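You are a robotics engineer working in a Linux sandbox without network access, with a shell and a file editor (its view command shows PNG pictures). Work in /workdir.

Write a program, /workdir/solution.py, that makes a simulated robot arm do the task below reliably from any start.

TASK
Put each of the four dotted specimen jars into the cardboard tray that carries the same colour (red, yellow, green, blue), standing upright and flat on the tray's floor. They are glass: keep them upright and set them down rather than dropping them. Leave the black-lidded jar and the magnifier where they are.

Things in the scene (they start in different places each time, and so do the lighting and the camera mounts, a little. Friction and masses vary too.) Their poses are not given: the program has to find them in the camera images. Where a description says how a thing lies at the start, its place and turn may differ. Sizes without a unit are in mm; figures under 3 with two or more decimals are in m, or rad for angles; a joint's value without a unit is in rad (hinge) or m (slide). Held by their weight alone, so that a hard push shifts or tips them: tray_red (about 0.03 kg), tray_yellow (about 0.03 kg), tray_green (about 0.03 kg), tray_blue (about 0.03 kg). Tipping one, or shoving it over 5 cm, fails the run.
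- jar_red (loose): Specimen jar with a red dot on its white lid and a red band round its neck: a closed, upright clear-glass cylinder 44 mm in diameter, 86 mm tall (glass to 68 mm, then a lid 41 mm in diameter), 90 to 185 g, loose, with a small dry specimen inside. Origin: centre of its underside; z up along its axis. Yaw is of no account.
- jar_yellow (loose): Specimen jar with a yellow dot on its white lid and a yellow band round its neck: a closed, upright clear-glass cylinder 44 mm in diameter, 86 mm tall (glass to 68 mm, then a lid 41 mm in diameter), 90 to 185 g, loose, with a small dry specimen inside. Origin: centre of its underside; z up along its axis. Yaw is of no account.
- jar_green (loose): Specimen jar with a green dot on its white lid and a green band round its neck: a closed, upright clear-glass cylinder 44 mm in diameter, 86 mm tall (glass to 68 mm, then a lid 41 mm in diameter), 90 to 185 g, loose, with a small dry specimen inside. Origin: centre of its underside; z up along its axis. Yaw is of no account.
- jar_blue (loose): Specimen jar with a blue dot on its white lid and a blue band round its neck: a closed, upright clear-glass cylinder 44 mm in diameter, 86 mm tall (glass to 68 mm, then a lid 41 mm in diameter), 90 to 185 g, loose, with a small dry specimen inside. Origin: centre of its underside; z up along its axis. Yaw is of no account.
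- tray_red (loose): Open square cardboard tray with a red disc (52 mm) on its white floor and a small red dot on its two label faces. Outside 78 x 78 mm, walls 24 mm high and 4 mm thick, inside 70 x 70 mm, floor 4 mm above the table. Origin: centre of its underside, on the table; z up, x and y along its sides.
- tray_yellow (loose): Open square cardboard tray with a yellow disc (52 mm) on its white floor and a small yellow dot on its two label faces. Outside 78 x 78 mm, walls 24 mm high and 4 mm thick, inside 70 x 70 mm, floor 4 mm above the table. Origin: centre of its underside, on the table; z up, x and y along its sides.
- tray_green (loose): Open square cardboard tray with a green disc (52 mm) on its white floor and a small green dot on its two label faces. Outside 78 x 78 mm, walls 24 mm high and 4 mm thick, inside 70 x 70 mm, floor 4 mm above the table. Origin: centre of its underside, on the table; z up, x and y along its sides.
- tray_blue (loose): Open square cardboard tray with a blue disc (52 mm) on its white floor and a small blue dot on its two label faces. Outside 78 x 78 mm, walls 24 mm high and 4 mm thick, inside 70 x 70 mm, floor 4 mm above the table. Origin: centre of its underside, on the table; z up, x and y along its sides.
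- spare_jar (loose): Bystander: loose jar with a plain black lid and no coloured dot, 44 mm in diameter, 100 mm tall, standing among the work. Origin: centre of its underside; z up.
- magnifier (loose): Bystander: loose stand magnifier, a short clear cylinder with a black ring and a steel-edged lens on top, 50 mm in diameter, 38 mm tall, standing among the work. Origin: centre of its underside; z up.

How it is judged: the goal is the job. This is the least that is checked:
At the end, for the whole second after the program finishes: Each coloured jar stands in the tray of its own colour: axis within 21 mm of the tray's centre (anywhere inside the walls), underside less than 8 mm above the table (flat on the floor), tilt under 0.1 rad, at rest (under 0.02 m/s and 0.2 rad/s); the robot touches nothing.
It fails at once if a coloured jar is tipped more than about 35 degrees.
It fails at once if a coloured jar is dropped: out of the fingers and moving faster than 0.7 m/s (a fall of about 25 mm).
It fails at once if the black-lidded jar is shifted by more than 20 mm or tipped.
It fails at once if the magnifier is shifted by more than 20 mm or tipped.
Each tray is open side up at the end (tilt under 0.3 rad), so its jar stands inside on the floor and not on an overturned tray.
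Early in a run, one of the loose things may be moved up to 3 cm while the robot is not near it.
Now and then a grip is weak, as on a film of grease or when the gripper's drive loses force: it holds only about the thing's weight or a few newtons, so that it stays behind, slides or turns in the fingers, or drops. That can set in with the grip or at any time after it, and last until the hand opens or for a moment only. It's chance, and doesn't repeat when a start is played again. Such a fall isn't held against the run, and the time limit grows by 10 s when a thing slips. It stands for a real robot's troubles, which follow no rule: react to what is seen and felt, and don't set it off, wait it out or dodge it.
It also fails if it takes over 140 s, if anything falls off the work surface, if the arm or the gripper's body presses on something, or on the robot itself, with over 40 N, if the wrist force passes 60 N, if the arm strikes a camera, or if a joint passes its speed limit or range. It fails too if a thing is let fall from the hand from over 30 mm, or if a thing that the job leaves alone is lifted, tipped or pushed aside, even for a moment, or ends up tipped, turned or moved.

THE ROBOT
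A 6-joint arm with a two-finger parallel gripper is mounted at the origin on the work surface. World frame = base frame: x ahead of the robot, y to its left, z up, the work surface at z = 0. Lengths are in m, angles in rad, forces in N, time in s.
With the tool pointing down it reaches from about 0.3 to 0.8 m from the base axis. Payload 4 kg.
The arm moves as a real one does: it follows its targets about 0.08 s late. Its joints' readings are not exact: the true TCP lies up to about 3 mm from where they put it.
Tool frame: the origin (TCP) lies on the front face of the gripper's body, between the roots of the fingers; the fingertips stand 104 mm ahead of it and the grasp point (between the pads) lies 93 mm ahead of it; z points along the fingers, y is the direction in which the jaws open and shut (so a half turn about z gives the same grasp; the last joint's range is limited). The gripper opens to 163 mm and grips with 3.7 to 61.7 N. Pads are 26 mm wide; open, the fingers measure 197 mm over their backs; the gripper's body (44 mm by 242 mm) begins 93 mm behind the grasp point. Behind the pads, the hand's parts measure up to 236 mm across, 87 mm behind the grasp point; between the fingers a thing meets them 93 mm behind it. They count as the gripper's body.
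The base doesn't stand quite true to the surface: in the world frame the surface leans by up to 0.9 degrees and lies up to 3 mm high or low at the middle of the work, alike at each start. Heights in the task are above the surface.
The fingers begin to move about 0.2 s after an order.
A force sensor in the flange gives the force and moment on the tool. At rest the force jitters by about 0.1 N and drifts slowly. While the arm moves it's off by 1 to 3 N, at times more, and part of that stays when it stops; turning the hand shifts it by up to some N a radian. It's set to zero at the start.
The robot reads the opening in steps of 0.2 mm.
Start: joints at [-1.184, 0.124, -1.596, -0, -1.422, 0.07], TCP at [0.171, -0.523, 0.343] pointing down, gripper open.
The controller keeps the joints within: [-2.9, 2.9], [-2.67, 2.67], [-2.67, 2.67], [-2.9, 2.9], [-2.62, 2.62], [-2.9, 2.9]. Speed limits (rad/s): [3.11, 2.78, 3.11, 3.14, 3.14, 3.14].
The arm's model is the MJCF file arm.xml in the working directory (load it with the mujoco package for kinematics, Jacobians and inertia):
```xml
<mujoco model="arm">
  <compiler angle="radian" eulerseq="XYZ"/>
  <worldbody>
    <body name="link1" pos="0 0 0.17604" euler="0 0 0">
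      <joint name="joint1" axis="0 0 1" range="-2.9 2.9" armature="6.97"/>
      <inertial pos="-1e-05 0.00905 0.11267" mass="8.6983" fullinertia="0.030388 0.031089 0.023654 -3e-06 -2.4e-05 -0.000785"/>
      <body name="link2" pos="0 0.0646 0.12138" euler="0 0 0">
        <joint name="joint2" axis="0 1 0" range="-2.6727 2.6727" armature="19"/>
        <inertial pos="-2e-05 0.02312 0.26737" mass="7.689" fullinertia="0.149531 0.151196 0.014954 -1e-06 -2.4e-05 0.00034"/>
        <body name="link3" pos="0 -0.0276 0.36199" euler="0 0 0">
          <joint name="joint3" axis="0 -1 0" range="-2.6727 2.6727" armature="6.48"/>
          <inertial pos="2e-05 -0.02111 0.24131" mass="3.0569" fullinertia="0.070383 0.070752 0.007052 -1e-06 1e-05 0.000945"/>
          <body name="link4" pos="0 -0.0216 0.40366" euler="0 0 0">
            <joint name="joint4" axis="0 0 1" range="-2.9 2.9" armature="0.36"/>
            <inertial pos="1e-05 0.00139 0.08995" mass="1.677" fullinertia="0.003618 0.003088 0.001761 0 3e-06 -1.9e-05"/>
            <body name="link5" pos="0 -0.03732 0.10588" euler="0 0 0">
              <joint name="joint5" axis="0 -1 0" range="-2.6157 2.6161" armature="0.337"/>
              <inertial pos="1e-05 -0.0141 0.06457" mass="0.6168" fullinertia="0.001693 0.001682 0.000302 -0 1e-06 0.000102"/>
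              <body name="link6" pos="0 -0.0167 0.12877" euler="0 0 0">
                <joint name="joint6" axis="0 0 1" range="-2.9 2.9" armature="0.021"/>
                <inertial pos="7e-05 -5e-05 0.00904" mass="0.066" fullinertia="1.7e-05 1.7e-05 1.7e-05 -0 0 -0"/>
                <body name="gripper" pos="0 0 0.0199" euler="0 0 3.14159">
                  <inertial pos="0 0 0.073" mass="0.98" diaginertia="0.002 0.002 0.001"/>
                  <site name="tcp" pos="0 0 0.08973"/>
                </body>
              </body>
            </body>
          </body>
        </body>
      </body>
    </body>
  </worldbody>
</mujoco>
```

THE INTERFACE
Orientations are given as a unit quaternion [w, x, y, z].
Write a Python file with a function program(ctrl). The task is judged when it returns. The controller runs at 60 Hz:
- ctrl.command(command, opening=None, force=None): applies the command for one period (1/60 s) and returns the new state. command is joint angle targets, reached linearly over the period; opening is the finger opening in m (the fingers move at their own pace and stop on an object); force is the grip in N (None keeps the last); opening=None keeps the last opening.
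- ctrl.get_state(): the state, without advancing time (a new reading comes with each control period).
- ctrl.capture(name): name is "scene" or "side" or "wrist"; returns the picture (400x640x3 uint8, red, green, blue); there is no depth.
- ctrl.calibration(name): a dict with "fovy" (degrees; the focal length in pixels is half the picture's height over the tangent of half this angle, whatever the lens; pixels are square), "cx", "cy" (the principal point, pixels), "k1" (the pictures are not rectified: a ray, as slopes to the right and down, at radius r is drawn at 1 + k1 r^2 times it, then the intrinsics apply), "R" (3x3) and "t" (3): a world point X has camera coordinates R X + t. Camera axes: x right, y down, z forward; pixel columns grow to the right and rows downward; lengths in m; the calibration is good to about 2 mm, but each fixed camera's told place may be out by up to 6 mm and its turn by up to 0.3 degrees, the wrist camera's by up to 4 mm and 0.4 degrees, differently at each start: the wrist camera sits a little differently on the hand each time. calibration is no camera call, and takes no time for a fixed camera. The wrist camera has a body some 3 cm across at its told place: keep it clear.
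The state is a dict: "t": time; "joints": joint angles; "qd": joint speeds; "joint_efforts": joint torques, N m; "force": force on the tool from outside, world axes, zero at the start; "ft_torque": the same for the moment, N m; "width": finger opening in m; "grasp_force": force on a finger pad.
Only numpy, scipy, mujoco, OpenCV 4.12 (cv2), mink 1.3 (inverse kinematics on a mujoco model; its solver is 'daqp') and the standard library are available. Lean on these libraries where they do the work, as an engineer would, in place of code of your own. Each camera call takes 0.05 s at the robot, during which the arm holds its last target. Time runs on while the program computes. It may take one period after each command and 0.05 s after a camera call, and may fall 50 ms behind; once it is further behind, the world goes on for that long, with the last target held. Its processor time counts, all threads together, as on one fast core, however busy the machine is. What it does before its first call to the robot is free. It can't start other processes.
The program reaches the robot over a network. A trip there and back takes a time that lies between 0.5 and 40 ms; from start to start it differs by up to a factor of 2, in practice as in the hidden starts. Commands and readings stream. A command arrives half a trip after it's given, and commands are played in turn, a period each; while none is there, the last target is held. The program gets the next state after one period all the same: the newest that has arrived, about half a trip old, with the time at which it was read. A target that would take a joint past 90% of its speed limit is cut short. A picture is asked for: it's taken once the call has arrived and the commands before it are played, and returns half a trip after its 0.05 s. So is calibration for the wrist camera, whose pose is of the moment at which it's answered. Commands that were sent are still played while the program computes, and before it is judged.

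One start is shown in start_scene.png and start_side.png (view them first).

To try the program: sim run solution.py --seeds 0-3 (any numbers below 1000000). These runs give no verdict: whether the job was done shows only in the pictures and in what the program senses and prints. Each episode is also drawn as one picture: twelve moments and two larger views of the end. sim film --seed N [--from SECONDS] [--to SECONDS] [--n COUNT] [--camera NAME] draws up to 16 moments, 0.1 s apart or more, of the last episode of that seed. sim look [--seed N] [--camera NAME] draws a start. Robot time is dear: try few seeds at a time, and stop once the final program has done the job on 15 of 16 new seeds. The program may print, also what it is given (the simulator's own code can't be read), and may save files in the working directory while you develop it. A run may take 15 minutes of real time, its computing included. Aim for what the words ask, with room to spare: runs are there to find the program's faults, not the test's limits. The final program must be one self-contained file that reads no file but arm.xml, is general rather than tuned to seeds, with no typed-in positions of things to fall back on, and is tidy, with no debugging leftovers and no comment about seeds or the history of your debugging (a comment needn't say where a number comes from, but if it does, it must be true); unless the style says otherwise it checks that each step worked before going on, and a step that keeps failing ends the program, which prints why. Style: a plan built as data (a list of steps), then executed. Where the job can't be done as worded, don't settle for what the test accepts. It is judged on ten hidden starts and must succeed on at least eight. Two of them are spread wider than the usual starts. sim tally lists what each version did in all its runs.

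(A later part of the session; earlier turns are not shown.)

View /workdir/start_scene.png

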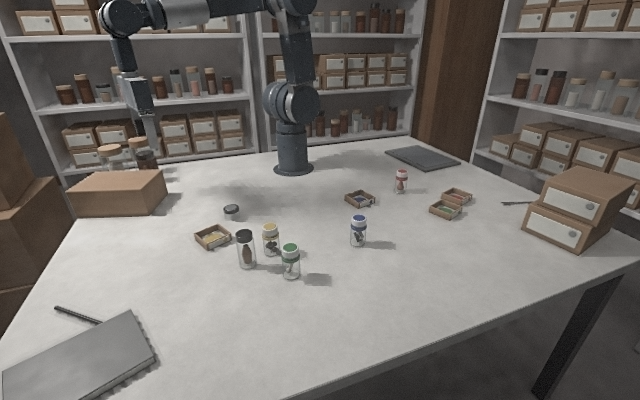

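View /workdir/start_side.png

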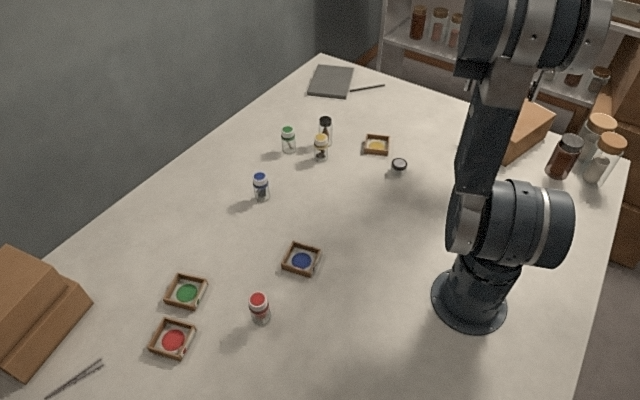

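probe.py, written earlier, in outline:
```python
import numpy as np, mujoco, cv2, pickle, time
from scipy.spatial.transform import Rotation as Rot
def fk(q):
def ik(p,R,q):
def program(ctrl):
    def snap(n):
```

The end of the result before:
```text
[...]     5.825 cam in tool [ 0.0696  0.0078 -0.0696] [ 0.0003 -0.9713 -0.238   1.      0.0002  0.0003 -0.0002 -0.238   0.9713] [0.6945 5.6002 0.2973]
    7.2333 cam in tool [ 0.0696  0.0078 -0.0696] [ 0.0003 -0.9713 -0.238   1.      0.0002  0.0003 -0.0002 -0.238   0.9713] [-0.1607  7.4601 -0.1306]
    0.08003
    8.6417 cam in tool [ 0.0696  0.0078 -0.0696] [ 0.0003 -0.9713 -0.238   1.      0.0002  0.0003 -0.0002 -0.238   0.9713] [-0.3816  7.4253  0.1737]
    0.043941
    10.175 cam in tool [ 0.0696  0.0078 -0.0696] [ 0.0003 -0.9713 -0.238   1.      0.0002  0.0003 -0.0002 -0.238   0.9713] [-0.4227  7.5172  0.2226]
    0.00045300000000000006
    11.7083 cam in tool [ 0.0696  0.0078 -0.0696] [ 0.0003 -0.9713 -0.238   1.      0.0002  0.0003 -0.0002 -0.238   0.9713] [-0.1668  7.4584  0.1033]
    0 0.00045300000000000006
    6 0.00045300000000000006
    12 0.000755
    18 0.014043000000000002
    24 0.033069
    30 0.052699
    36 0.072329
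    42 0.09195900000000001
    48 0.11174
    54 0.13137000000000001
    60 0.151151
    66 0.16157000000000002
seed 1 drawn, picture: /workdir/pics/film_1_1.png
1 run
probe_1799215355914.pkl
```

```bash
cd /workdir; python -c "
import cv2,numpy as np,pickle,glob
o=pickle.load(open(glob.glob('data/probe*')[0],'rb'))
I=[o[i][1][...,::-1] for i in (3,4,5,6,7,8,11,14)]
cv2.imwrite('m.png',np.vstack([np.hstack(I[i:i+2]) for i in range(0,8,2)]))
I=[o[i][1][...,::-1] for i in (9,10,12,13)]
cv2.imwrite('m2.png',np.vstack([np.hstack(I[i:i+2]) for i in range(0,4,2)]))
"
```

View /workdir/m.png

View /workdir/m2.png

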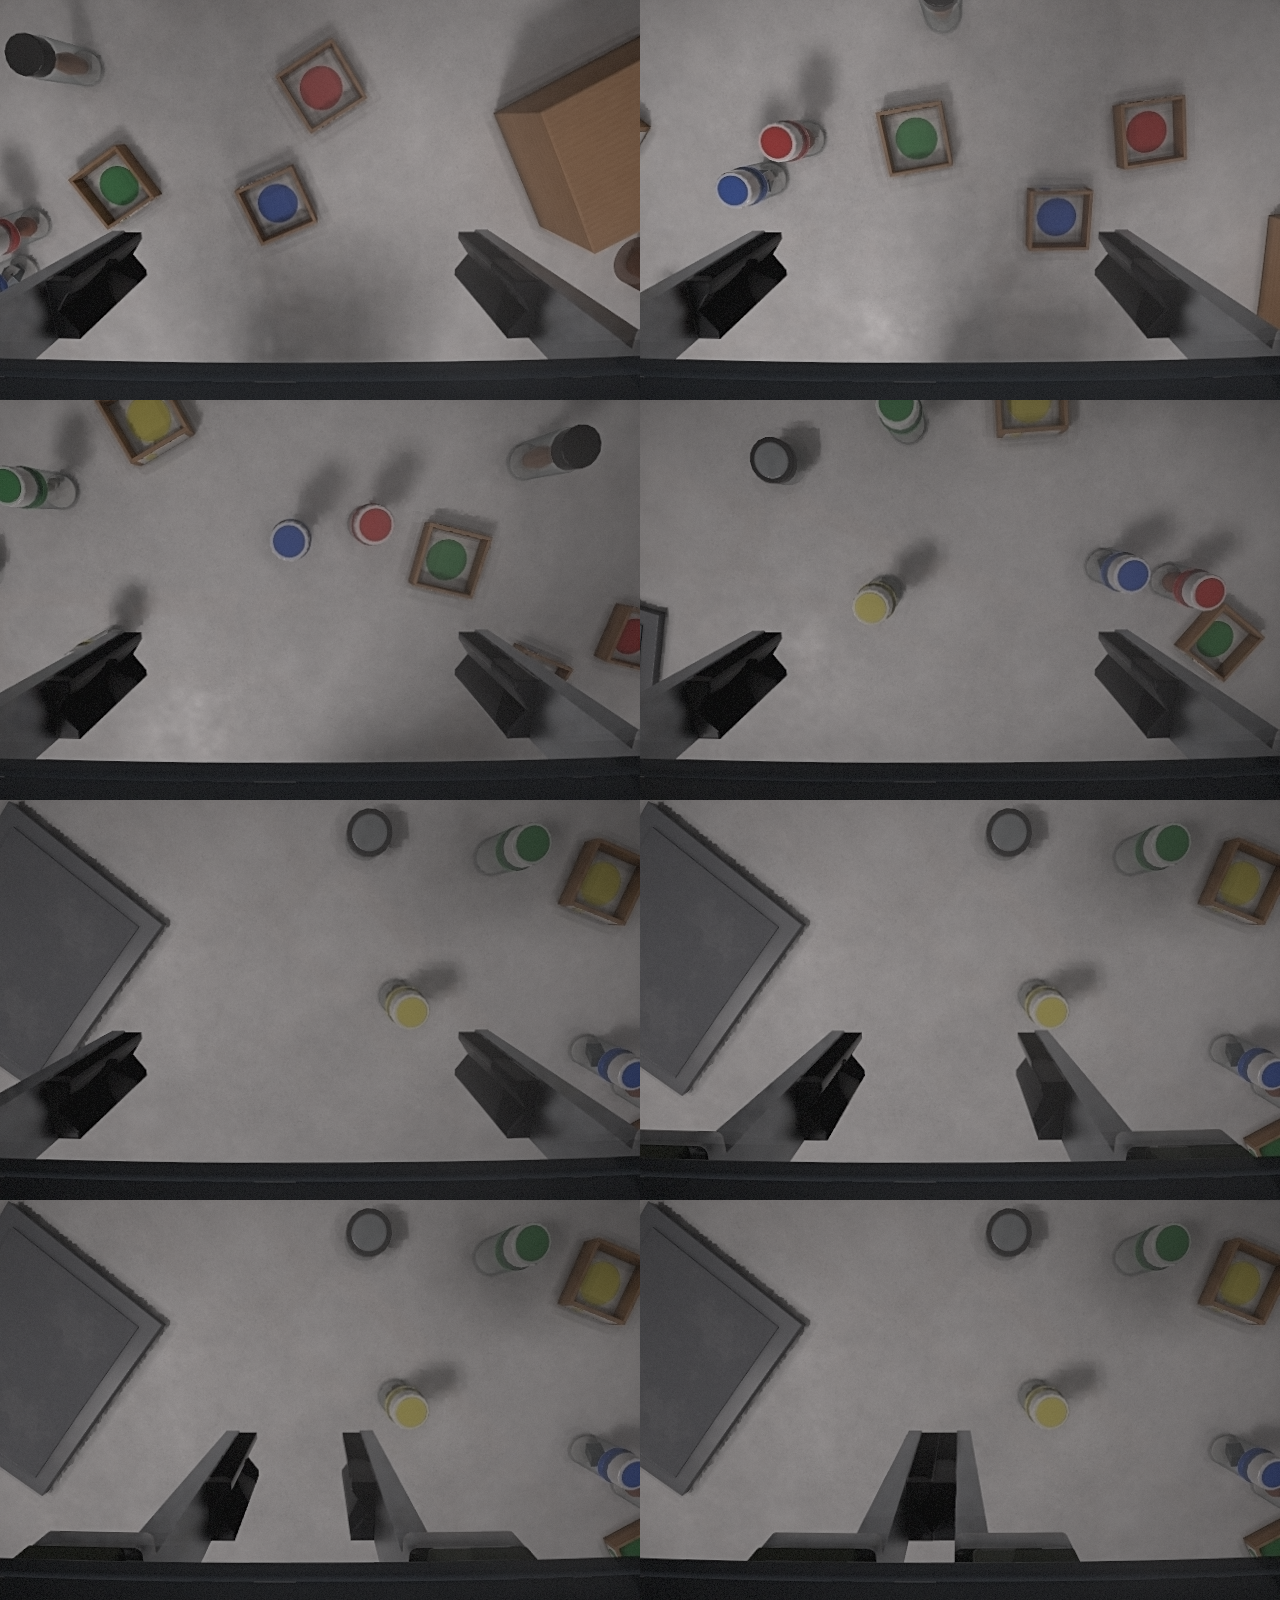

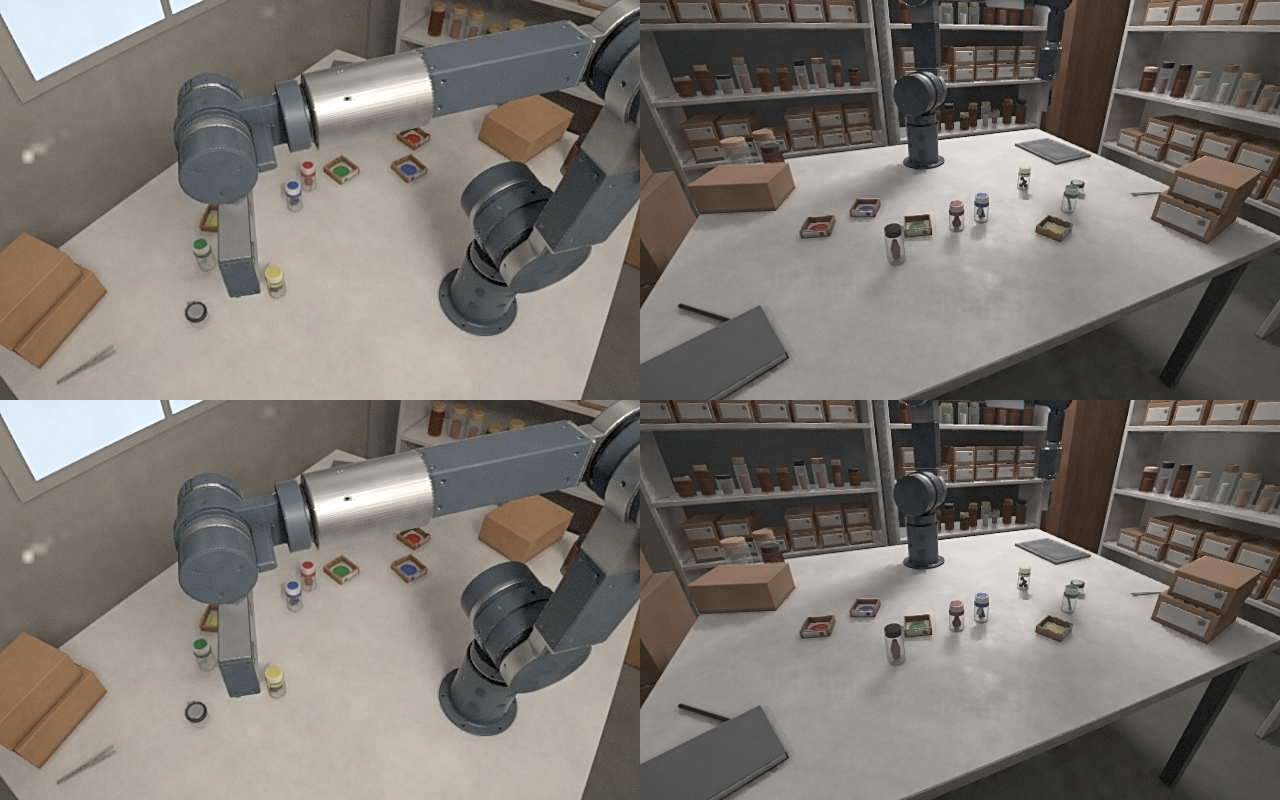

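```bash
cd /workdir; python -c "
import cv2,numpy as np,pickle,glob
o=pickle.load(open(glob.glob('data/probe*')[0],'rb'))
I=np.array([o[i][1][...,::-1] for i in (3,4,5,6,7)])
M=np.median(I,0).astype(np.uint8)
z=lambda a:cv2.resize(cv2.convertScaleAbs(a,alpha=1.6),None,fx=6,fy=6,interpolation=0)
cv2.imwrite('m.png',np.vstack([np.hstack([z(M[215:295,70:170]),z(M[215:295,430:530])]),np.hstack([z(I[3][160:240,190:290]),z(I[4][40:120,540:640])])]))
for k,(x,y) in [(0,(320,88)),(0,(278,203)),(0,(119,186)),(0,(580,150)),(0,(30,55)),(3,(231,207)),(4,(602,84)),(3,(132,60)),(3,(132,39)),(0,(72,65)),(0,(300,330)),(0,(400,200)),(2,(375,124))]:
  p=I[k][y-1:y+2,x-1:x+2].mean((0,1)).astype(np.uint8); print(k,x,y,p[::-1],cv2.cvtColor(p[None,None],cv2.COLOR_BGR2HSV)[0,0])
"
```

View /workdir/m.png

```text
0 320 88 [114  64  63] [  1 114 114]
0 278 203 [ 55  67 106] [113 123 106]
0 119 186 [52 89 58] [ 65 106  89]
0 580 150 [114  88  69] [ 13 101 114]
0 30 55 [40 38 38] [ 0 13 40]
3 231 207 [132 124  77] [ 26 106 132]
4 602 84 [84 78 44] [ 26 121  84]
3 132 60 [80 80 82] [120   6  82]
3 132 39 [37 35 36] [165  14  37]
0 72 65 [73 62 56] [11 59 73]
0 300 330 [92 89 88] [ 8 11 92]
0 400 200 [148 144 143] [  6   9 148]
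2 375 124 [118  63  63] [  0 119 118]
```

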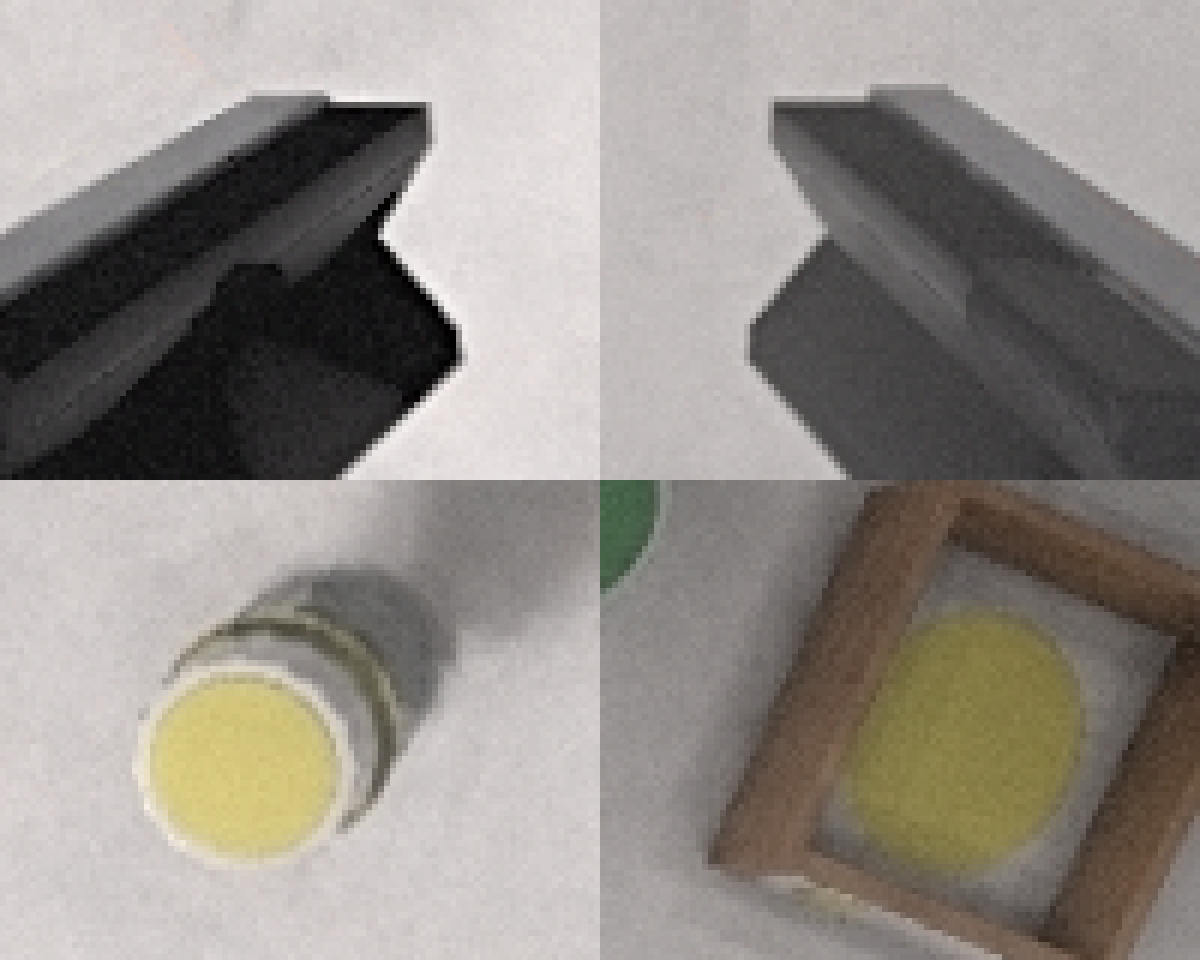

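```bash
cd /workdir; cat > solution.py <<'E'
"""Stand each dotted specimen jar in the tray of its own colour.

The wrist camera maps the table and keeps the map fresh. Each jar is taken by its lid from
above, carried just clear of the table round the other things, and lowered until the tray's
floor is felt. The job is a list of steps (build_plan) that execute() runs and retries.
"""
from dataclasses import dataclass

import cv2
import mink
import mujoco
import numpy as np
from scipy import ndimage, sparse
from scipy.sparse.csgraph import dijkstra

cv2.setNumThreads(1)


@dataclass(frozen=True)
class Kind:
    radius: float       # of the footprint
    height: float
    mark_radius: float  # the round mark by which the camera knows the thing
    mark_height: float


KINDS = {
    "jar": Kind(0.022, 0.086, 0.0165, 0.086),
    "tray": Kind(0.055, 0.024, 0.026, 0.004),
    "spare": Kind(0.022, 0.100, 0.021, 0.100),
    "magnifier": Kind(0.025, 0.038, 0.025, 0.038),
}
HUES = {"red": (-18, 11), "yellow": (40, 72), "green": (95, 165), "blue": (200, 255)}  # degrees
# A thing is named by its (colour, kind).
THINGS = [(c, k) for c in HUES for k in ("jar", "tray")] + [("black", "spare"), ("black", "magnifier")]
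JAR, TRAY = KINDS["jar"], KINDS["tray"]

DT = 1 / 60
FINGER_LENGTH = 0.104
FINGER_THICKNESS = 0.017
TIP_HALF_WIDTH = 0.012
WIDE_OPENING = 0.163
PICK_OPENING = 0.064
HOLD_WIDTHS = (0.030, 0.048)  # openings that mean a jar is between the pads
GRIP_FORCE = 30.0
GRIP_DEPTH = 0.016            # fingertips below the top of the lid
TOUCH_FORCE = 3.0
CARRY_GAP = 0.019             # under a carried jar, over the bare table
HOP_GAP = 0.010               # under a carried jar, over another thing
SIDE_GAP = 0.010              # least room beside a carried jar and the fingers
REACH = (0.30, 0.79)
SURVEY_Z, LOOK_Z, HOVER_Z = 0.46, 0.34, 0.235  # TCP heights


class StepFailed(Exception):
    """A step's check did not pass."""


def name(thing):
    return " ".join(thing)


def wrap(angle):
    return (angle + np.pi) % (2 * np.pi) - np.pi


def bearing(xy):
    return np.arctan2(xy[..., 1], xy[..., 0])


def heading(angle):
    return np.stack([np.cos(angle), np.sin(angle)], axis=-1)


def distance(a, b):
    """Horizontal distance."""
    return np.linalg.norm(a[..., :2] - b[..., :2], axis=-1)


# ---------------------------------------------------------------- motion

class Arm:
    """Moves the tool, always pointing down.

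    A pose is (x, y, z, twist) of the TCP; twist is the tool's yaw from the radial direction.
    """

    def __init__(self, ctrl):
        self.ctrl = ctrl
        model = mujoco.MjModel.from_xml_path("arm.xml")
        self.target = mink.Configuration(model)
        self.measured = mink.Configuration(model)
        self.task = mink.FrameTask("tcp", "site", position_cost=1.0, orientation_cost=0.5)
        self.limits = [mink.ConfigurationLimit(model, min_distance_from_limits=0.03)]
        self.state = ctrl.get_state()
        self.target.update(np.array(self.state["joints"]))
        self.opening = WIDE_OPENING
        position, rotation = self.tool()
        self.pose = np.r_[position, wrap(bearing(rotation[:, 0]) - bearing(position))]

    def tool(self):
        """Position and rotation of the TCP by the joint readings."""
        self.measured.update(np.array(self.state["joints"]))
        frame = self.measured.get_transform_frame_to_world("tcp", "site")
        return frame.translation(), frame.rotation().as_matrix()

    def tick(self):
        self.state = self.ctrl.command(self.target.q, self.opening, GRIP_FORCE)

    def wait(self, seconds):
        for _ in range(round(seconds / DT)):
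            self.tick()

    def send(self, pose):
        yaw = bearing(pose) + pose[3]
        down = mink.SO3(np.array([0.0, np.cos(yaw / 2), np.sin(yaw / 2), 0.0]))
        self.task.set_target(mink.SE3.from_rotation_and_translation(down, pose[:3]))
        for _ in range(2):
            speed = mink.solve_ik(self.target, [self.task], DT, "daqp", damping=1e-6, limits=self.limits)
            self.target.integrate_inplace(speed, DT)
        self.pose = pose
        self.tick()

    def follow(self, path, speed, ramp=0.4, stop=None):
        """Run along a list of poses. Brakes and returns False as soon as stop() is true."""
        weights = [1, 1, 1, speed / 1.5]  # keeps the twist under 1.5 rad/s
        along = np.r_[0, np.cumsum(np.linalg.norm(np.diff(path, axis=0) * weights, axis=1) + 1e-9)]
        window = np.hanning(round(ramp / DT) + 2)[1:-1]
        cruise = max(along[-1] / speed, ramp / 2)
        steps = np.convolve(np.ones(int(np.ceil(cruise / DT))), window)
        done, pace = 0.0, 1.0
        for step in steps * along[-1] / steps.sum():
            if pace < 1 or (stop and stop()):
                pace -= 0.2
                if pace < 0.1:
                    break
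            done += step * pace
            self.send(np.array([np.interp(done, along, column) for column in path.T]))
        return pace == 1

    def move_to(self, xy=None, z=None, speed=0.25, stop=None):
        """Straight move that keeps the twist."""
        goal = self.pose.copy()
        if xy is not None:
            goal[:2] = xy[:2]
        if z is not None:
            goal[2] = z
        return self.follow(np.array([self.pose, goal]), speed, 0.3, stop)

    def fly(self, xy, z, twist):
        """Swing round the base to a pose, above everything on the table."""
        if self.pose[2] < HOVER_Z - 0.012:
            self.move_to(z=HOVER_Z)
        start = [np.hypot(*self.pose[:2]), bearing(self.pose), *self.pose[2:]]
        goal = [np.clip(np.hypot(*xy[:2]), REACH[0] - 0.02, REACH[1] + 0.02), bearing(xy), z, twist]
        radius, angle, zs, twists = np.linspace(start, goal, 100).T
        self.follow(np.c_[radius[:, None] * heading(angle), zs, twists], min(0.55, 1.3 * radius.min()), 0.5)

    def set_fingers(self, opening):
        """Order an opening and wait until the fingers stand still."""
        self.opening = opening
        self.wait(0.35)
        for _ in range(20):
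            before = self.state["width"]
            self.wait(0.1)
            if abs(self.state["width"] - before) < 0.0005:
                break

    def holding(self):
        return HOLD_WIDTHS[0] < self.state["width"] < HOLD_WIDTHS[1]

    def pushed_up(self, newtons):
        """A test for whether the upward force has grown by this much from what it is now."""
        readings = []
        for _ in range(4):
            self.tick()
            readings.append(self.state["force"][2])
        limit = np.mean(readings) + newtons
        return lambda: self.state["force"][2] > limit


# ---------------------------------------------------------------- vision

class Camera:
    """A pinhole camera with radial distortion; axes holds its x, y, z axes as columns."""

    def __init__(self, lens, centre, axes):
        self.lens, self.centre, self.axes = lens, centre, axes
        focal = 200 / np.tan(np.radians(lens["fovy"]) / 2)
        self.matrix = np.array([[focal, 0, lens["cx"]], [0, focal, lens["cy"]], [0, 0, 1]])
        self.distortion = np.array([lens["k1"], 0, 0, 0.0])

    def placed(self, position, rotation):
        return Camera(self.lens, position + rotation @ self.centre, rotation @ self.axes)

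    def project(self, points):
        local = (np.asarray(points) - self.centre) @ self.axes
        slopes = local[..., :2] / local[..., 2:]
        slopes = slopes * (1 + self.distortion[0] * np.minimum((slopes ** 2).sum(-1, keepdims=True), 2))
        return slopes * self.matrix[0, 0] + self.matrix[:2, 2]

    def onto_plane(self, pixels, z):
        """x and y at which the pixels' rays reach this z."""
        pixels = np.asarray(pixels, float).reshape(-1, 1, 2)
        slopes = cv2.undistortPoints(pixels, self.matrix, self.distortion)[:, 0]
        rays = np.c_[slopes, np.ones(len(slopes))] @ self.axes.T
        return self.centre[:2] + rays[:, :2] * (z - self.centre[2]) / rays[:, 2:]


@dataclass
class Disc:
    """A level disc as seen from eye: its offset and radius per metre of drop below the eye."""
    colour: str
    eye: np.ndarray
    slope: np.ndarray
    size: float
    cover: float  # share of its outline that was seen
    hollow: bool

    def at(self, z):
        return self.eye[:2] + self.slope * (self.eye[2] - z)

    def misfit(self, kind, base_z):
        """Relative size error if this is the mark of a thing that stands at base_z."""
        drop = self.eye[2] - base_z - KINDS[kind].mark_height
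        return abs(self.size * drop / KINDS[kind].mark_radius - 1)


def refine_mount(mount, images, opening):
    """Correct the camera's place on the hand from where it sees the fingertips.

    The pictures have different backgrounds, so their brighter values leave only the fingers dark.
    """
    grey = np.sort([image[..., 1] for image in images], axis=0)[-2].astype(np.float32)
    xs, inward = np.arange(0.025, -0.010, -0.0002), np.arange(0.014, -0.014, -0.0002)
    corners = []
    for side in (-1, 1):
        ys = side * (opening / 2 - inward)
        x, y = np.meshgrid(xs, ys, indexing="ij")
        pixels = mount.project(np.dstack([x, y, np.full_like(x, FINGER_LENGTH)]))
        patch = cv2.remap(grey, pixels.astype(np.float32), None, cv2.INTER_LINEAR)
        pad = patch < (np.percentile(patch, 3) + np.percentile(patch, 75)) / 2
        pad = ndimage.binary_opening(pad, np.ones((5, 5)))
        front = pad.any(axis=1).argmax()
        corners.append([xs[front], ys[pad[front:front + 20].any(axis=0).argmax()], FINGER_LENGTH])
    scale = opening / (corners[1][1] - corners[0][1])
    centre = [TIP_HALF_WIDTH, 0, FINGER_LENGTH] - scale * (np.mean(corners, axis=0) - mount.centre)
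    if np.abs(centre - mount.centre).max() > 0.008:
        print("The fingertips were not seen clearly: keeping the camera's told place.")
        return mount
    return Camera(mount.lens, centre, mount.axes)


def clear_of_hand(mount, opening):
    """Mask of the pixels that the gripper does not cover."""
    mask = np.ones((400, 640), np.uint8)
    boxes = [(0.024, (-0.13, 0.13), (-0.01, 0.006))]
    for side in (-1, 1):
        ys = side * (opening / 2 - 0.002), side * (opening / 2 + FINGER_THICKNESS + 0.003)
        boxes.append((0.016, ys, (0.0, FINGER_LENGTH + 0.002)))
    for half, ys, zs in boxes:
        pixels = mount.project([(x, y, z) for x in (-half, half) for y in ys for z in zs])
        cv2.fillConvexPoly(mask, cv2.convexHull(pixels.round().astype(np.int32)), 0)
    return mask > 0


def colour_masks(image, clear):
    """Yield (colour, mask) pairs, judged against the table's own colour and brightness."""
    table = np.median(image[::4, ::4][clear[::4, ::4]], axis=0)
    balanced = cv2.GaussianBlur(image.astype(np.float32) / np.maximum(table, 1).astype(np.float32), (0, 0), 0.7)
    hue, saturation, value = cv2.split(cv2.cvtColor(balanced, cv2.COLOR_RGB2HSV))
    hue[hue > 300] -= 360
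    vivid = clear & (saturation > 0.22) & (value > 0.2)
    for colour, (low, high) in HUES.items():
        yield colour, vivid & (hue > low) & (hue < high)
    surround = cv2.medianBlur(np.clip(value[::4, ::4] * 100, 1, 255).astype(np.uint8), 41)
    shade = value * 100 / cv2.resize(surround, (640, 400))
    for level in (0.45, 0.6, 0.75):
        yield "black", clear & (shade < level) & (saturation < 0.3)


def fit_circle(points, tolerance):
    """Circle through most of an outline: (centre, radius, share of the circle that it covers)."""
    origin = points.mean(axis=0)
    points = points - origin
    design, squares = np.c_[2 * points, np.ones(len(points))], (points ** 2).sum(axis=1)
    starts = np.linspace(0, len(points), 16, endpoint=False).astype(int)[:, None]
    trios = np.vstack([starts + np.arange(3) * (len(points) // n) for n in (3, 5, 8)]) % len(points)

    def on_circle(fits):
        radii = np.sqrt(np.abs(fits[:, 2] + (fits[:, :2] ** 2).sum(axis=1)))
        return radii, np.abs(distance(points, fits[:, None]) - radii[:, None]) < tolerance

    _, near = on_circle((np.linalg.pinv(design[trios]) @ squares[trios][..., None])[..., 0])
    for _ in range(2):
        best = near[near.sum(axis=1).argmax()]
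        fit = np.linalg.lstsq(design[best], squares[best], rcond=None)[0]
        radii, near = on_circle(fit[None])
    sectors = np.floor(bearing(points[near[0]] - fit[:2]) / (2 * np.pi) * 24) % 24
    return origin + fit[:2], radii[0], len(set(sectors)) / 24


def find_discs(image, camera, clear):
    """All round, level patches of a known colour in a picture."""
    pixel = 1 / camera.matrix[0, 0]
    discs = []
    for colour, mask in colour_masks(image, clear):
        if colour != "black":
            mask = cv2.morphologyEx(mask.astype(np.uint8), cv2.MORPH_OPEN, np.ones((3, 3), np.uint8))
        for outline in cv2.findContours(mask.astype(np.uint8), cv2.RETR_LIST, cv2.CHAIN_APPROX_NONE)[0]:
            if not 150 < -cv2.contourArea(outline, oriented=True) < 20000:
                continue
            slopes = camera.onto_plane(outline, camera.centre[2] - 1) - camera.centre[:2]
            slope, size, cover = fit_circle(slopes, 1.1 * pixel)
            if cover < 0.25 or not 8 < size / pixel < 60:
                continue
            core = slope + 0.4 * size * heading(np.arange(12) * np.pi / 6)
            columns, rows = camera.project(camera.centre + np.c_[core, -np.ones(12)]).round().astype(int).T
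            hollow = mask[rows.clip(0, 399), columns.clip(0, 639)].mean() < 0.5
            discs.append(Disc(colour, camera.centre, slope, size + pixel / 2, cover, hollow))
    return discs


class Table:
    """What is known of the surface and of where each thing stands on it."""

    def __init__(self):
        self.plane = np.zeros(3)
        self.places = {}

    def z(self, xy):
        return xy[..., :2] @ self.plane[:2] + self.plane[2]

    def mark(self, disc, kind):
        """Where a thing of this kind stands if the disc is its mark."""
        height = KINDS[kind].mark_height
        return disc.at(height + self.z(disc.at(height)))

    def identify(self, discs):
        """The best disc for each thing that shows clearly in one picture."""
        found, scores = {}, {}
        for disc in discs:
            if disc.colour == "black":
                kinds = ["magnifier" if disc.hollow else "spare"]
            else:
                kinds = [] if disc.hollow else ["jar", "tray"]
            if not kinds or disc.cover < 0.55:
                continue
            misfit, kind = min((disc.misfit(k, self.z(self.mark(disc, k))), k) for k in kinds)
            place, thing = self.mark(disc, kind), (disc.colour, kind)
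            if misfit > 0.16 or not 0.22 < np.hypot(*place) < 0.88:
                continue
            if kind == "spare" and any(d.hollow and d.cover > 0.7 and d.colour == "black"
                                       and distance(d.slope, disc.slope) < disc.size / 2 for d in discs):
                continue
            score = disc.cover - 2 * misfit
            if score > scores.get(thing, 0):
                found[thing], scores[thing] = disc, score
        return found

    def build(self, views):
        """Fit the surface to the marks seen from several sides, then place every thing seen."""
        sightings = [self.identify(discs) for discs in views]
        groups, rows, heights = {}, [], []
        for thing in THINGS:
            discs = [seen[thing] for seen in sightings if thing in seen]
            if not discs:
                continue
            spots = np.array([self.mark(d, thing[1]) for d in discs])
            together = distance(spots, spots[:, None]) < 0.02
            chosen = together[(together @ [d.cover ** 2 for d in discs]).argmax()]
            groups[thing] = discs = [d for d, keep in zip(discs, chosen) if keep]
            for a, b in zip(discs, discs[1:]):
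                if thing[0] != "black" and distance(a.slope, b.slope) > 0.2:
                    parallax = a.slope - b.slope
                    z = (a.at(0) - b.at(0)) @ parallax / (parallax @ parallax)
                    rows.append([*a.at(z), 1])
                    heights.append(z - KINDS[thing[1]].mark_height)
        if len(rows) >= 4:
            rows, heights = np.array(rows), np.array(heights)
            level = 0.1 * np.eye(3)[:2]  # a weak pull toward no lean
            self.plane = np.array([0, 0, np.median(heights)])
            for spread in (0.006, 0.004, 0.002, 0.002):
                weights = 1 / np.hypot(1, (rows @ self.plane - heights) / spread)
                self.plane = np.linalg.lstsq(np.vstack([rows * weights[:, None], level]),
                                             np.r_[heights * weights, 0, 0], rcond=None)[0]
        for thing, discs in groups.items():
            self.places[thing] = self.mark(min(discs, key=lambda d: np.hypot(*d.slope)), thing[1])

    def refresh(self, discs):
        """Follow things that have moved; returns the set of things seen."""
        seen = set()
        for thing, disc in self.identify(discs).items():
            place = self.mark(disc, thing[1])
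            if distance(place, self.places[thing]) < 0.06 or (thing[0] != "black" and disc.cover > 0.85):
                self.places[thing] = place
                seen.add(thing)
        return seen

    def others(self, jar):
        return [(thing, KINDS[thing[1]], place) for thing, place in self.places.items() if thing != jar]


# ---------------------------------------------------------------- route planning

def finger_room(xy, twist, opening, place, kind):
    """Horizontal gap between a thing and the nearer finger."""
    finger = heading(bearing(xy) + twist + np.pi / 2) * (opening + FINGER_THICKNESS) / 2
    nearer = np.minimum(distance(xy + finger, place), distance(xy - finger, place))
    return nearer - kind.radius - np.hypot(FINGER_THICKNESS / 2, 0.013)


def best_twist(table, jar, xy, preferred):
    """The twist that keeps the open fingers well away from the neighbours."""
    twists = np.linspace(-np.pi / 2, np.pi / 2, 37)
    room = np.full(len(twists), 0.04)
    for _, kind, place in table.others(jar):
        if kind is not TRAY:
            headroom = max(0, JAR.height - GRIP_DEPTH - kind.height)
            room = np.minimum(room, finger_room(xy, twists, PICK_OPENING, place, kind) + headroom)
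    best = (room - 0.003 * np.abs(twists - preferred)).argmax()
    if room[best] < 0.002:
        raise StepFailed("there is no room for the fingers")
    return twists[best]


def floor_route(table, jar, start, goal):
    """A smooth line from start to goal that gives the other things a wide berth where it can."""
    cell = 0.01
    grid = np.dstack(np.meshgrid(np.arange(0, 0.85, cell), np.arange(-0.85, 0.85, cell), indexing="ij"))
    places = np.array([*table.places.values(), start, goal])
    radius, angle = np.linalg.norm(grid, axis=-1), bearing(grid)
    outside = np.maximum.reduce([
        REACH[0] - radius,
        radius - min(REACH[1], np.linalg.norm(places, axis=1).max() + 0.04),
        (angle - bearing(places).max()) * radius - 0.03,
        (bearing(places).min() - angle) * radius - 0.03])
    cost = 1 + 1000.0 * (outside > 0)
    for thing, kind, place in table.others(jar):
        if thing != (jar[0], "tray"):
            tall = kind.height >= JAR.height
            room = distance(grid, place) - kind.radius - JAR.radius - tall * FINGER_THICKNESS
            cost += 8 * np.clip(1 - room / 0.06, 0, None) ** 2 + 400 * kind.height * (room < SIDE_GAP + 0.005)
    index = np.arange(cost.size).reshape(cost.shape)
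    moves = [(0, 1), (1, 0), (1, 1), (1, -1), (1, 2), (2, 1), (1, -2), (2, -1)]
    tails = np.tile(index[2:-2, 2:-2].ravel(), len(moves))
    heads = np.concatenate([np.roll(index, move, (0, 1))[2:-2, 2:-2].ravel() for move in moves])
    nodes, cost = grid.reshape(-1, 2), cost.ravel()
    lengths = distance(nodes[tails], nodes[heads]) * (cost[tails] + cost[heads])
    graph = sparse.csr_matrix((lengths, (tails, heads)), shape=(cost.size, cost.size))
    _, onward = dijkstra(graph, directed=False, indices=distance(nodes, goal).argmin(), return_predecessors=True)
    chain = [distance(nodes, start).argmin()]
    while onward[chain[-1]] >= 0:
        chain.append(onward[chain[-1]])
    corners = np.vstack([start, nodes[chain[1:-1]], goal])
    along = np.r_[0, np.cumsum(distance(corners[1:], corners[:-1]))]
    samples = np.linspace(0, along[-1], int(along[-1] / 0.002) + 2)
    line = np.column_stack([np.interp(samples, along, column) for column in corners.T])
    line = np.pad(line, ((30, 30), (0, 0)), mode="reflect", reflect_type="odd")
    return ndimage.gaussian_filter1d(line, 7, axis=0)[30:-30]


def carry_path(table, jar, start, goal, hang):
    """TCP poses that take a jar to goal, rising only where needed; its underside is hang below the TCP."""
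    line = floor_route(table, jar, start[:2], goal)
    along = np.r_[0, np.cumsum(distance(line[1:], line[:-1]))]
    turn = np.clip(np.linspace(-0.25, 1.25, len(line)), 0, 1)
    twists = start[3] + (best_twist(table, jar, goal, start[3]) - start[3]) * turn ** 2 * (3 - 2 * turn)
    lift = np.full(len(line), CARRY_GAP)
    for thing, kind, place in table.others(jar):
        room = distance(line, place) - kind.radius - JAR.radius
        over = room < (3 * SIDE_GAP if thing == (jar[0], "tray") else SIDE_GAP)
        brushed = finger_room(line, twists, 2 * JAR.radius, place, kind) < SIDE_GAP
        lift = np.maximum(lift, over * (kind.height + HOP_GAP))
        lift = np.maximum(lift, brushed * (kind.height + HOP_GAP - (hang - FINGER_LENGTH)))
    lift = (lift - 0.8 * np.abs(along - along[:, None])).max(axis=1)
    lift = ndimage.gaussian_filter1d(ndimage.maximum_filter1d(lift, 13), 3, mode="nearest")
    return np.c_[line, table.z(line) + lift + hang, twists]


# ---------------------------------------------------------------- steps

class Job:
    """The steps of the plan. Each one checks its result and raises StepFailed if it is wrong."""

    def __init__(self, ctrl):
        self.ctrl = ctrl
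        self.arm = Arm(ctrl)
        self.table = Table()
        self.hang = None  # from the TCP down to the underside of the held jar
        self.arm.wait(0.15)
        lens = ctrl.calibration("wrist")
        position, rotation = self.arm.tool()
        axes = np.array(lens["R"]).T
        self.mount = Camera(lens, rotation.T @ (-axes @ lens["t"] - position), rotation.T @ axes)

    def photograph(self):
        self.arm.wait(0.2)
        image = self.ctrl.capture("wrist")
        self.arm.tick()
        return image, self.arm.tool(), self.arm.state["width"]

    def discs_in(self, image, tool, opening):
        return find_discs(image, self.mount.placed(*tool), clear_of_hand(self.mount, opening))

    def look(self):
        return self.discs_in(*self.photograph())

    def look_down_on(self, xy, z=LOOK_Z):
        """Bring the camera over a place and refresh the map; returns the things seen."""
        self.arm.fly(xy - heading(bearing(xy)) * 0.05, z, 0.0)
        return self.table.refresh(self.look())

    def find(self, thing):
        for z in (LOOK_Z, SURVEY_Z):
            if thing in self.look_down_on(self.table.places[thing], z):
                return
        raise StepFailed(f"the {name(thing)} is not to be seen standing upright")

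    def held_lid(self, colour, discs):
        """World position of the top of the lid between the fingers."""
        tips = self.arm.tool()[0] - [0, 0, FINGER_LENGTH]
        for disc in sorted(discs, key=lambda d: -d.cover):
            z = disc.eye[2] - JAR.mark_radius / disc.size
            if (self.arm.holding() and disc.colour == colour and disc.cover > 0.4
                    and distance(disc.at(z), tips) < 0.012 and -0.005 < z - tips[2] < 0.03):
                return np.r_[disc.at(z), z]
        raise StepFailed(f"the {colour} jar is not in the fingers")

    def lower_until_touch(self, floor_z):
        """Lower the held jar until it stands; returns whether a touch was felt."""
        arm = self.arm
        touching = arm.pushed_up(TOUCH_FORCE)

        def stop():
            return touching() or not arm.holding()

        if arm.move_to(z=min(arm.pose[2], floor_z + self.hang + 0.006), speed=0.04, stop=stop):
            arm.move_to(z=floor_z + self.hang - 0.008, speed=0.01, stop=stop)
        touched = touching()
        arm.send(np.r_[arm.pose[:2], arm.pose[2] + 0.0005, arm.pose[3]])
        return touched

    def let_go(self):
        self.arm.set_fingers(PICK_OPENING)
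        self.hang = None
        self.arm.move_to(z=max(HOVER_Z, self.arm.pose[2]))

    def recover(self, colour):
        """After a failed step: put down whatever is still held, and back away."""
        if self.hang is not None:
            self.table.places[colour, "jar"] = self.arm.pose[:2].copy()
            if self.arm.holding():
                self.lower_until_touch(self.table.z(self.arm.pose))
            self.let_go()

    def survey(self, _):
        shots = []
        for radius, angles in ((0.61, np.linspace(-0.9, 0.9, 7)), (0.69, np.linspace(1.05, -1.05, 8))):
            for angle in angles:
                self.arm.fly(radius * heading(angle), SURVEY_Z, 0.0)
                shots.append(self.photograph())
            self.mount = refine_mount(self.mount, [shot[0] for shot in shots], self.arm.state["width"])
            self.table.build([self.discs_in(*shot) for shot in shots])
            missing = [name(thing) for thing in THINGS if thing not in self.table.places]
            if not missing:
                return
        raise StepFailed("not found: " + ", ".join(missing))

    def locate(self, colour):
        """Take a fresh look at the tray, the way from it to the jar, and the jar."""
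        places = self.table.places
        self.arm.opening = WIDE_OPENING
        self.look_down_on(places[colour, "tray"])
        if distance(places[colour, "tray"], places[colour, "jar"]) > 0.45:
            route = floor_route(self.table, (colour, "jar"), places[colour, "jar"], places[colour, "tray"])
            self.look_down_on(route[len(route) // 2] * 1.1, SURVEY_Z)
        self.find((colour, "jar"))

    def pick(self, colour):
        arm, table, jar = self.arm, self.table, (colour, "jar")
        arm.opening = PICK_OPENING
        for _ in range(3):
            aim = table.places[jar]
            arm.fly(aim, HOVER_Z + table.z(aim), best_twist(table, jar, aim, 0.0))
            spots = [table.mark(d, "jar") for d in self.look()
                     if d.colour == colour and d.cover > 0.6 and d.misfit("jar", table.z(aim)) < 0.1]
            spots = [spot for spot in spots if distance(spot, aim) < 0.045]
            if not spots:
                raise StepFailed(f"the {colour} jar is not under the hand")
            table.places[jar] = place = min(spots, key=lambda spot: distance(spot, aim))
            if distance(place, aim) < 0.005:
                break
        else:
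            raise StepFailed(f"the hand cannot be brought over the {colour} jar")
        if abs(arm.state["width"] - PICK_OPENING) > 0.003:
            arm.set_fingers(PICK_OPENING)
        hang = FINGER_LENGTH + JAR.height - GRIP_DEPTH
        if not arm.move_to(place, table.z(place) + hang, speed=0.09, stop=arm.pushed_up(8.0)):
            raise StepFailed("the fingers met something on the way down")
        self.hang = hang
        arm.set_fingers(0.0)
        gripped = self.held_lid(colour, self.look()) - arm.tool()[0]
        arm.move_to(z=arm.pose[2] + CARRY_GAP, speed=0.06)
        lifted = self.held_lid(colour, self.look()) - arm.tool()[0]
        if np.linalg.norm(lifted - gripped) > 0.003:
            raise StepFailed(f"the {colour} jar slid in the fingers")

    def carry(self, colour):
        arm = self.arm
        path = carry_path(self.table, (colour, "jar"), arm.pose, self.table.places[colour, "tray"], self.hang)

        def lost():
            return not arm.holding()

        if path[0, 2] > arm.pose[2] + 0.002:
            arm.move_to(z=path[0, 2], speed=0.15, stop=lost)
        if lost() or not arm.follow(np.vstack([arm.pose, path[1:]]), 0.2, stop=lost):
            raise StepFailed(f"the {colour} jar slipped out on the way")

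    def place(self, colour):
        """Centre the jar on the part of the tray's disc that shows beside it, then set it down."""
        arm, table, tray = self.arm, self.table, (colour, "tray")
        floor_z = table.z(arm.pose) + TRAY.mark_height
        for backed_off in (False, True):
            discs = self.look()
            lid = self.held_lid(colour, discs)
            spots = [table.mark(d, "tray") for d in sorted(discs, key=lambda d: -d.cover)
                     if d.colour == colour and d.misfit("tray", table.z(arm.pose)) < 0.12
                     and distance(d.at(lid[2] - 0.02), lid) > 0.012]
            spots = [spot for spot in spots if distance(spot, table.places[tray]) < 0.045]
            if spots and (backed_off or distance(spots[0], table.places[tray]) < 0.005):
                break
            if not backed_off:
                arm.move_to(z=floor_z + self.hang + KINDS["spare"].height + HOP_GAP)
                arm.move_to(arm.pose[:2] - 0.06 * heading(bearing(arm.pose) + arm.pose[3]))
        if backed_off and spots:
            table.places[tray] = spots[0]
        error = table.places[tray] - lid[:2]
        if np.hypot(*error) > 0.003:
            arm.move_to(arm.pose[:2] + error, speed=0.15)
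        if backed_off:
            twist = best_twist(table, (colour, "jar"), table.places[tray], arm.pose[3])
            arm.fly(arm.pose[:2], arm.pose[2], twist)
            arm.move_to(z=floor_z + self.hang + TRAY.height + HOP_GAP, speed=0.15)
        touched = self.lower_until_touch(floor_z)
        if touched and arm.pose[2] - self.hang > floor_z + 0.012:
            print(f"The {colour} jar touched down early.")
        table.places[colour, "jar"] = arm.pose[:2].copy()
        self.let_go()

    def verify(self, colour):
        """See that the lid is at the height of a standing jar, within the tray's walls."""
        self.find((colour, "jar"))
        miss = distance(self.table.places[colour, "jar"], self.table.places[colour, "tray"])
        if miss > 0.012:
            raise StepFailed(f"the {colour} jar stands {miss * 1000:.0f} mm from the middle of its tray")


# ---------------------------------------------------------------- plan

@dataclass(frozen=True)
class Step:
    action: str
    colour: str = ""
    retry_from: str = "locate"  # the action to go back to if this step fails
    tries: int = 4


def build_plan():
    plan = [Step("survey", retry_from="survey", tries=2)]
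    for colour in HUES:
        plan += [Step(action, colour) for action in ("locate", "pick", "carry", "place", "verify")]
    return plan


def execute(plan, job):
    failures = dict.fromkeys(plan, 0)
    index = 0
    while index < len(plan):
        step = plan[index]
        try:
            getattr(job, step.action)(step.colour)
            index += 1
        except StepFailed as why:
            print(f"{job.arm.state['t']:.1f} s: {step.action} {step.colour} failed: {why}.")
            job.recover(step.colour)
            failures[step] += 1
            if failures[step] >= step.tries:
                print(f"Stopping: {step.action} {step.colour} failed {step.tries} times; {why}.")
                return
            index = next(i for i, s in enumerate(plan) if (s.action, s.colour) == (step.retry_from, step.colour))
    print("All four jars were seen standing in their trays.")


def program(ctrl):
    execute(build_plan(), Job(ctrl))
E
cat > off0.py <<'E'
import pickle,glob,time,numpy as np
from solution import *
from probe import fk
np.set_printoptions(precision=4,suppress=True)
o=pickle.load(open(glob.glob('data/probe*')[0],'rb'))
lens=o[3][2]; p,R=fk(o[3][3]['joints']); ax=lens['R'].T
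m=Camera(lens,R.T@(-ax@lens['t']-p),R.T@ax)
m2=refine_mount(m,[x[1] for x in o[3:8]],o[3][3]['width']); print(m.centre,m2.centre)
T=Table();V=[]
for x in o[3:8]:
    t=time.time();D=find_discs(x[1],m2.placed(*fk(x[3]['joints'])),clear_of_hand(m2,x[3]['width']));V.append(D);print(len(D),time.time()-t)
T.build(V);print(T.plane)
for D in V:
    for k,d in T.identify(D).items(): 
        p=T.mark(d,k[1]);print(k,p,round(d.size*(d.eye[2]-T.z(p)-KINDS[k[1]].mark_height),4),round(d.cover,2))
    print()
t=time.time();P=carry_path(T,('red','jar'),np.r_[T.places['red','jar'],.2,0],T.places['red','tray'],.174);print(time.time()-t,P[::15])
E
python off0.py
```

```text
[ 0.0696  0.0078 -0.0696] [ 0.0702  0.0102 -0.0677]
15 0.061551570892333984
16 0.03468179702758789
18 0.03543877601623535
17 0.03028249740600586
11 0.02781224250793457
[-0.0048  0.005   0.0007]
('red', 'tray') [ 0.4103 -0.439 ] 0.0257 1.0
('green', 'tray') [ 0.5144 -0.1701] 0.0252 1.0
('blue', 'tray') [ 0.3504 -0.2971] 0.0257 1.0
('black', 'spare') [ 0.633  -0.2609] 0.0205 0.67
('black', 'magnifier') [ 0.5049 -0.1892] 0.0238 1.0

('red', 'jar') [ 0.5684 -0.0474] 0.0166 1.0
('red', 'tray') [ 0.4104 -0.4385] 0.026 1.0
('green', 'tray') [ 0.5142 -0.1702] 0.0243 1.0
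('blue', 'tray') [ 0.35  -0.297] 0.0256 1.0
('blue', 'jar') [0.5428 0.0214] 0.0166 1.0
('black', 'spare') [ 0.5399 -0.0279] 0.0196 0.79

('red', 'jar') [ 0.5592 -0.0656] 0.0161 1.0
('yellow', 'tray') [0.6791 0.1898] 0.0267 0.83
('green', 'tray') [ 0.5141 -0.1707] 0.0233 1.0
('green', 'jar') [0.6    0.3069] 0.016 0.67
('blue', 'jar') [0.5427 0.0214] 0.0162 1.0
('black', 'spare') [ 0.6348 -0.2569] 0.0188 0.92
('black', 'magnifier') [ 0.5174 -0.1571] 0.024 0.79

('red', 'jar') [ 0.5588 -0.0656] 0.0164 1.0
('yellow', 'jar') [0.4037 0.2616] 0.0161 1.0
('green', 'tray') [ 0.5136 -0.1706] 0.0241 0.79
('green', 'jar') [0.5995 0.3069] 0.0158 0.62
('blue', 'jar') [0.5423 0.0214] 0.0162 1.0
('black', 'magnifier') [0.5027 0.425 ] 0.0239 0.79

('yellow', 'jar') [0.4034 0.2611] 0.0161 1.0
('yellow', 'tray') [0.6786 0.1894] 0.0262 0.92
('green', 'jar') [0.5993 0.3069] 0.0154 1.0
('blue', 'jar') [0.5418 0.0214] 0.0162 0.67
('black', 'magnifier') [0.5017 0.4253] 0.0246 1.0

0.02213120460510254 [[ 0.5592 -0.0656  0.1907  0.    ]
 [ 0.5307 -0.0675  0.1908  0.    ]
 [ 0.5023 -0.0611  0.191   0.    ]
 [ 0.4727 -0.06    0.1911  0.    ]
 [ 0.4432 -0.062   0.1913  0.    ]
 [ 0.4178 -0.0748  0.1913  0.    ]
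 [ 0.4009 -0.0986  0.1913  0.    ]
 [ 0.3877 -0.1253  0.1912  0.    ]
 [ 0.3811 -0.1534  0.1911  0.    ]
 [ 0.3903 -0.1791  0.1909  0.    ]
 [ 0.4092 -0.2017  0.1907  0.    ]
 [ 0.4265 -0.2257  0.1905  0.    ]
 [ 0.4444 -0.2492  0.1903  0.    ]
 [ 0.4622 -0.2728  0.1901  0.    ]
 [ 0.4767 -0.2979  0.1899  0.    ]
 [ 0.4793 -0.3269  0.1931  0.    ]
 [ 0.4721 -0.3551  0.2046  0.    ]
 [ 0.4589 -0.3818  0.2046  0.    ]
 [ 0.4426 -0.4065  0.2045  0.    ]
 [ 0.4218 -0.4279  0.2045  0.    ]]
```

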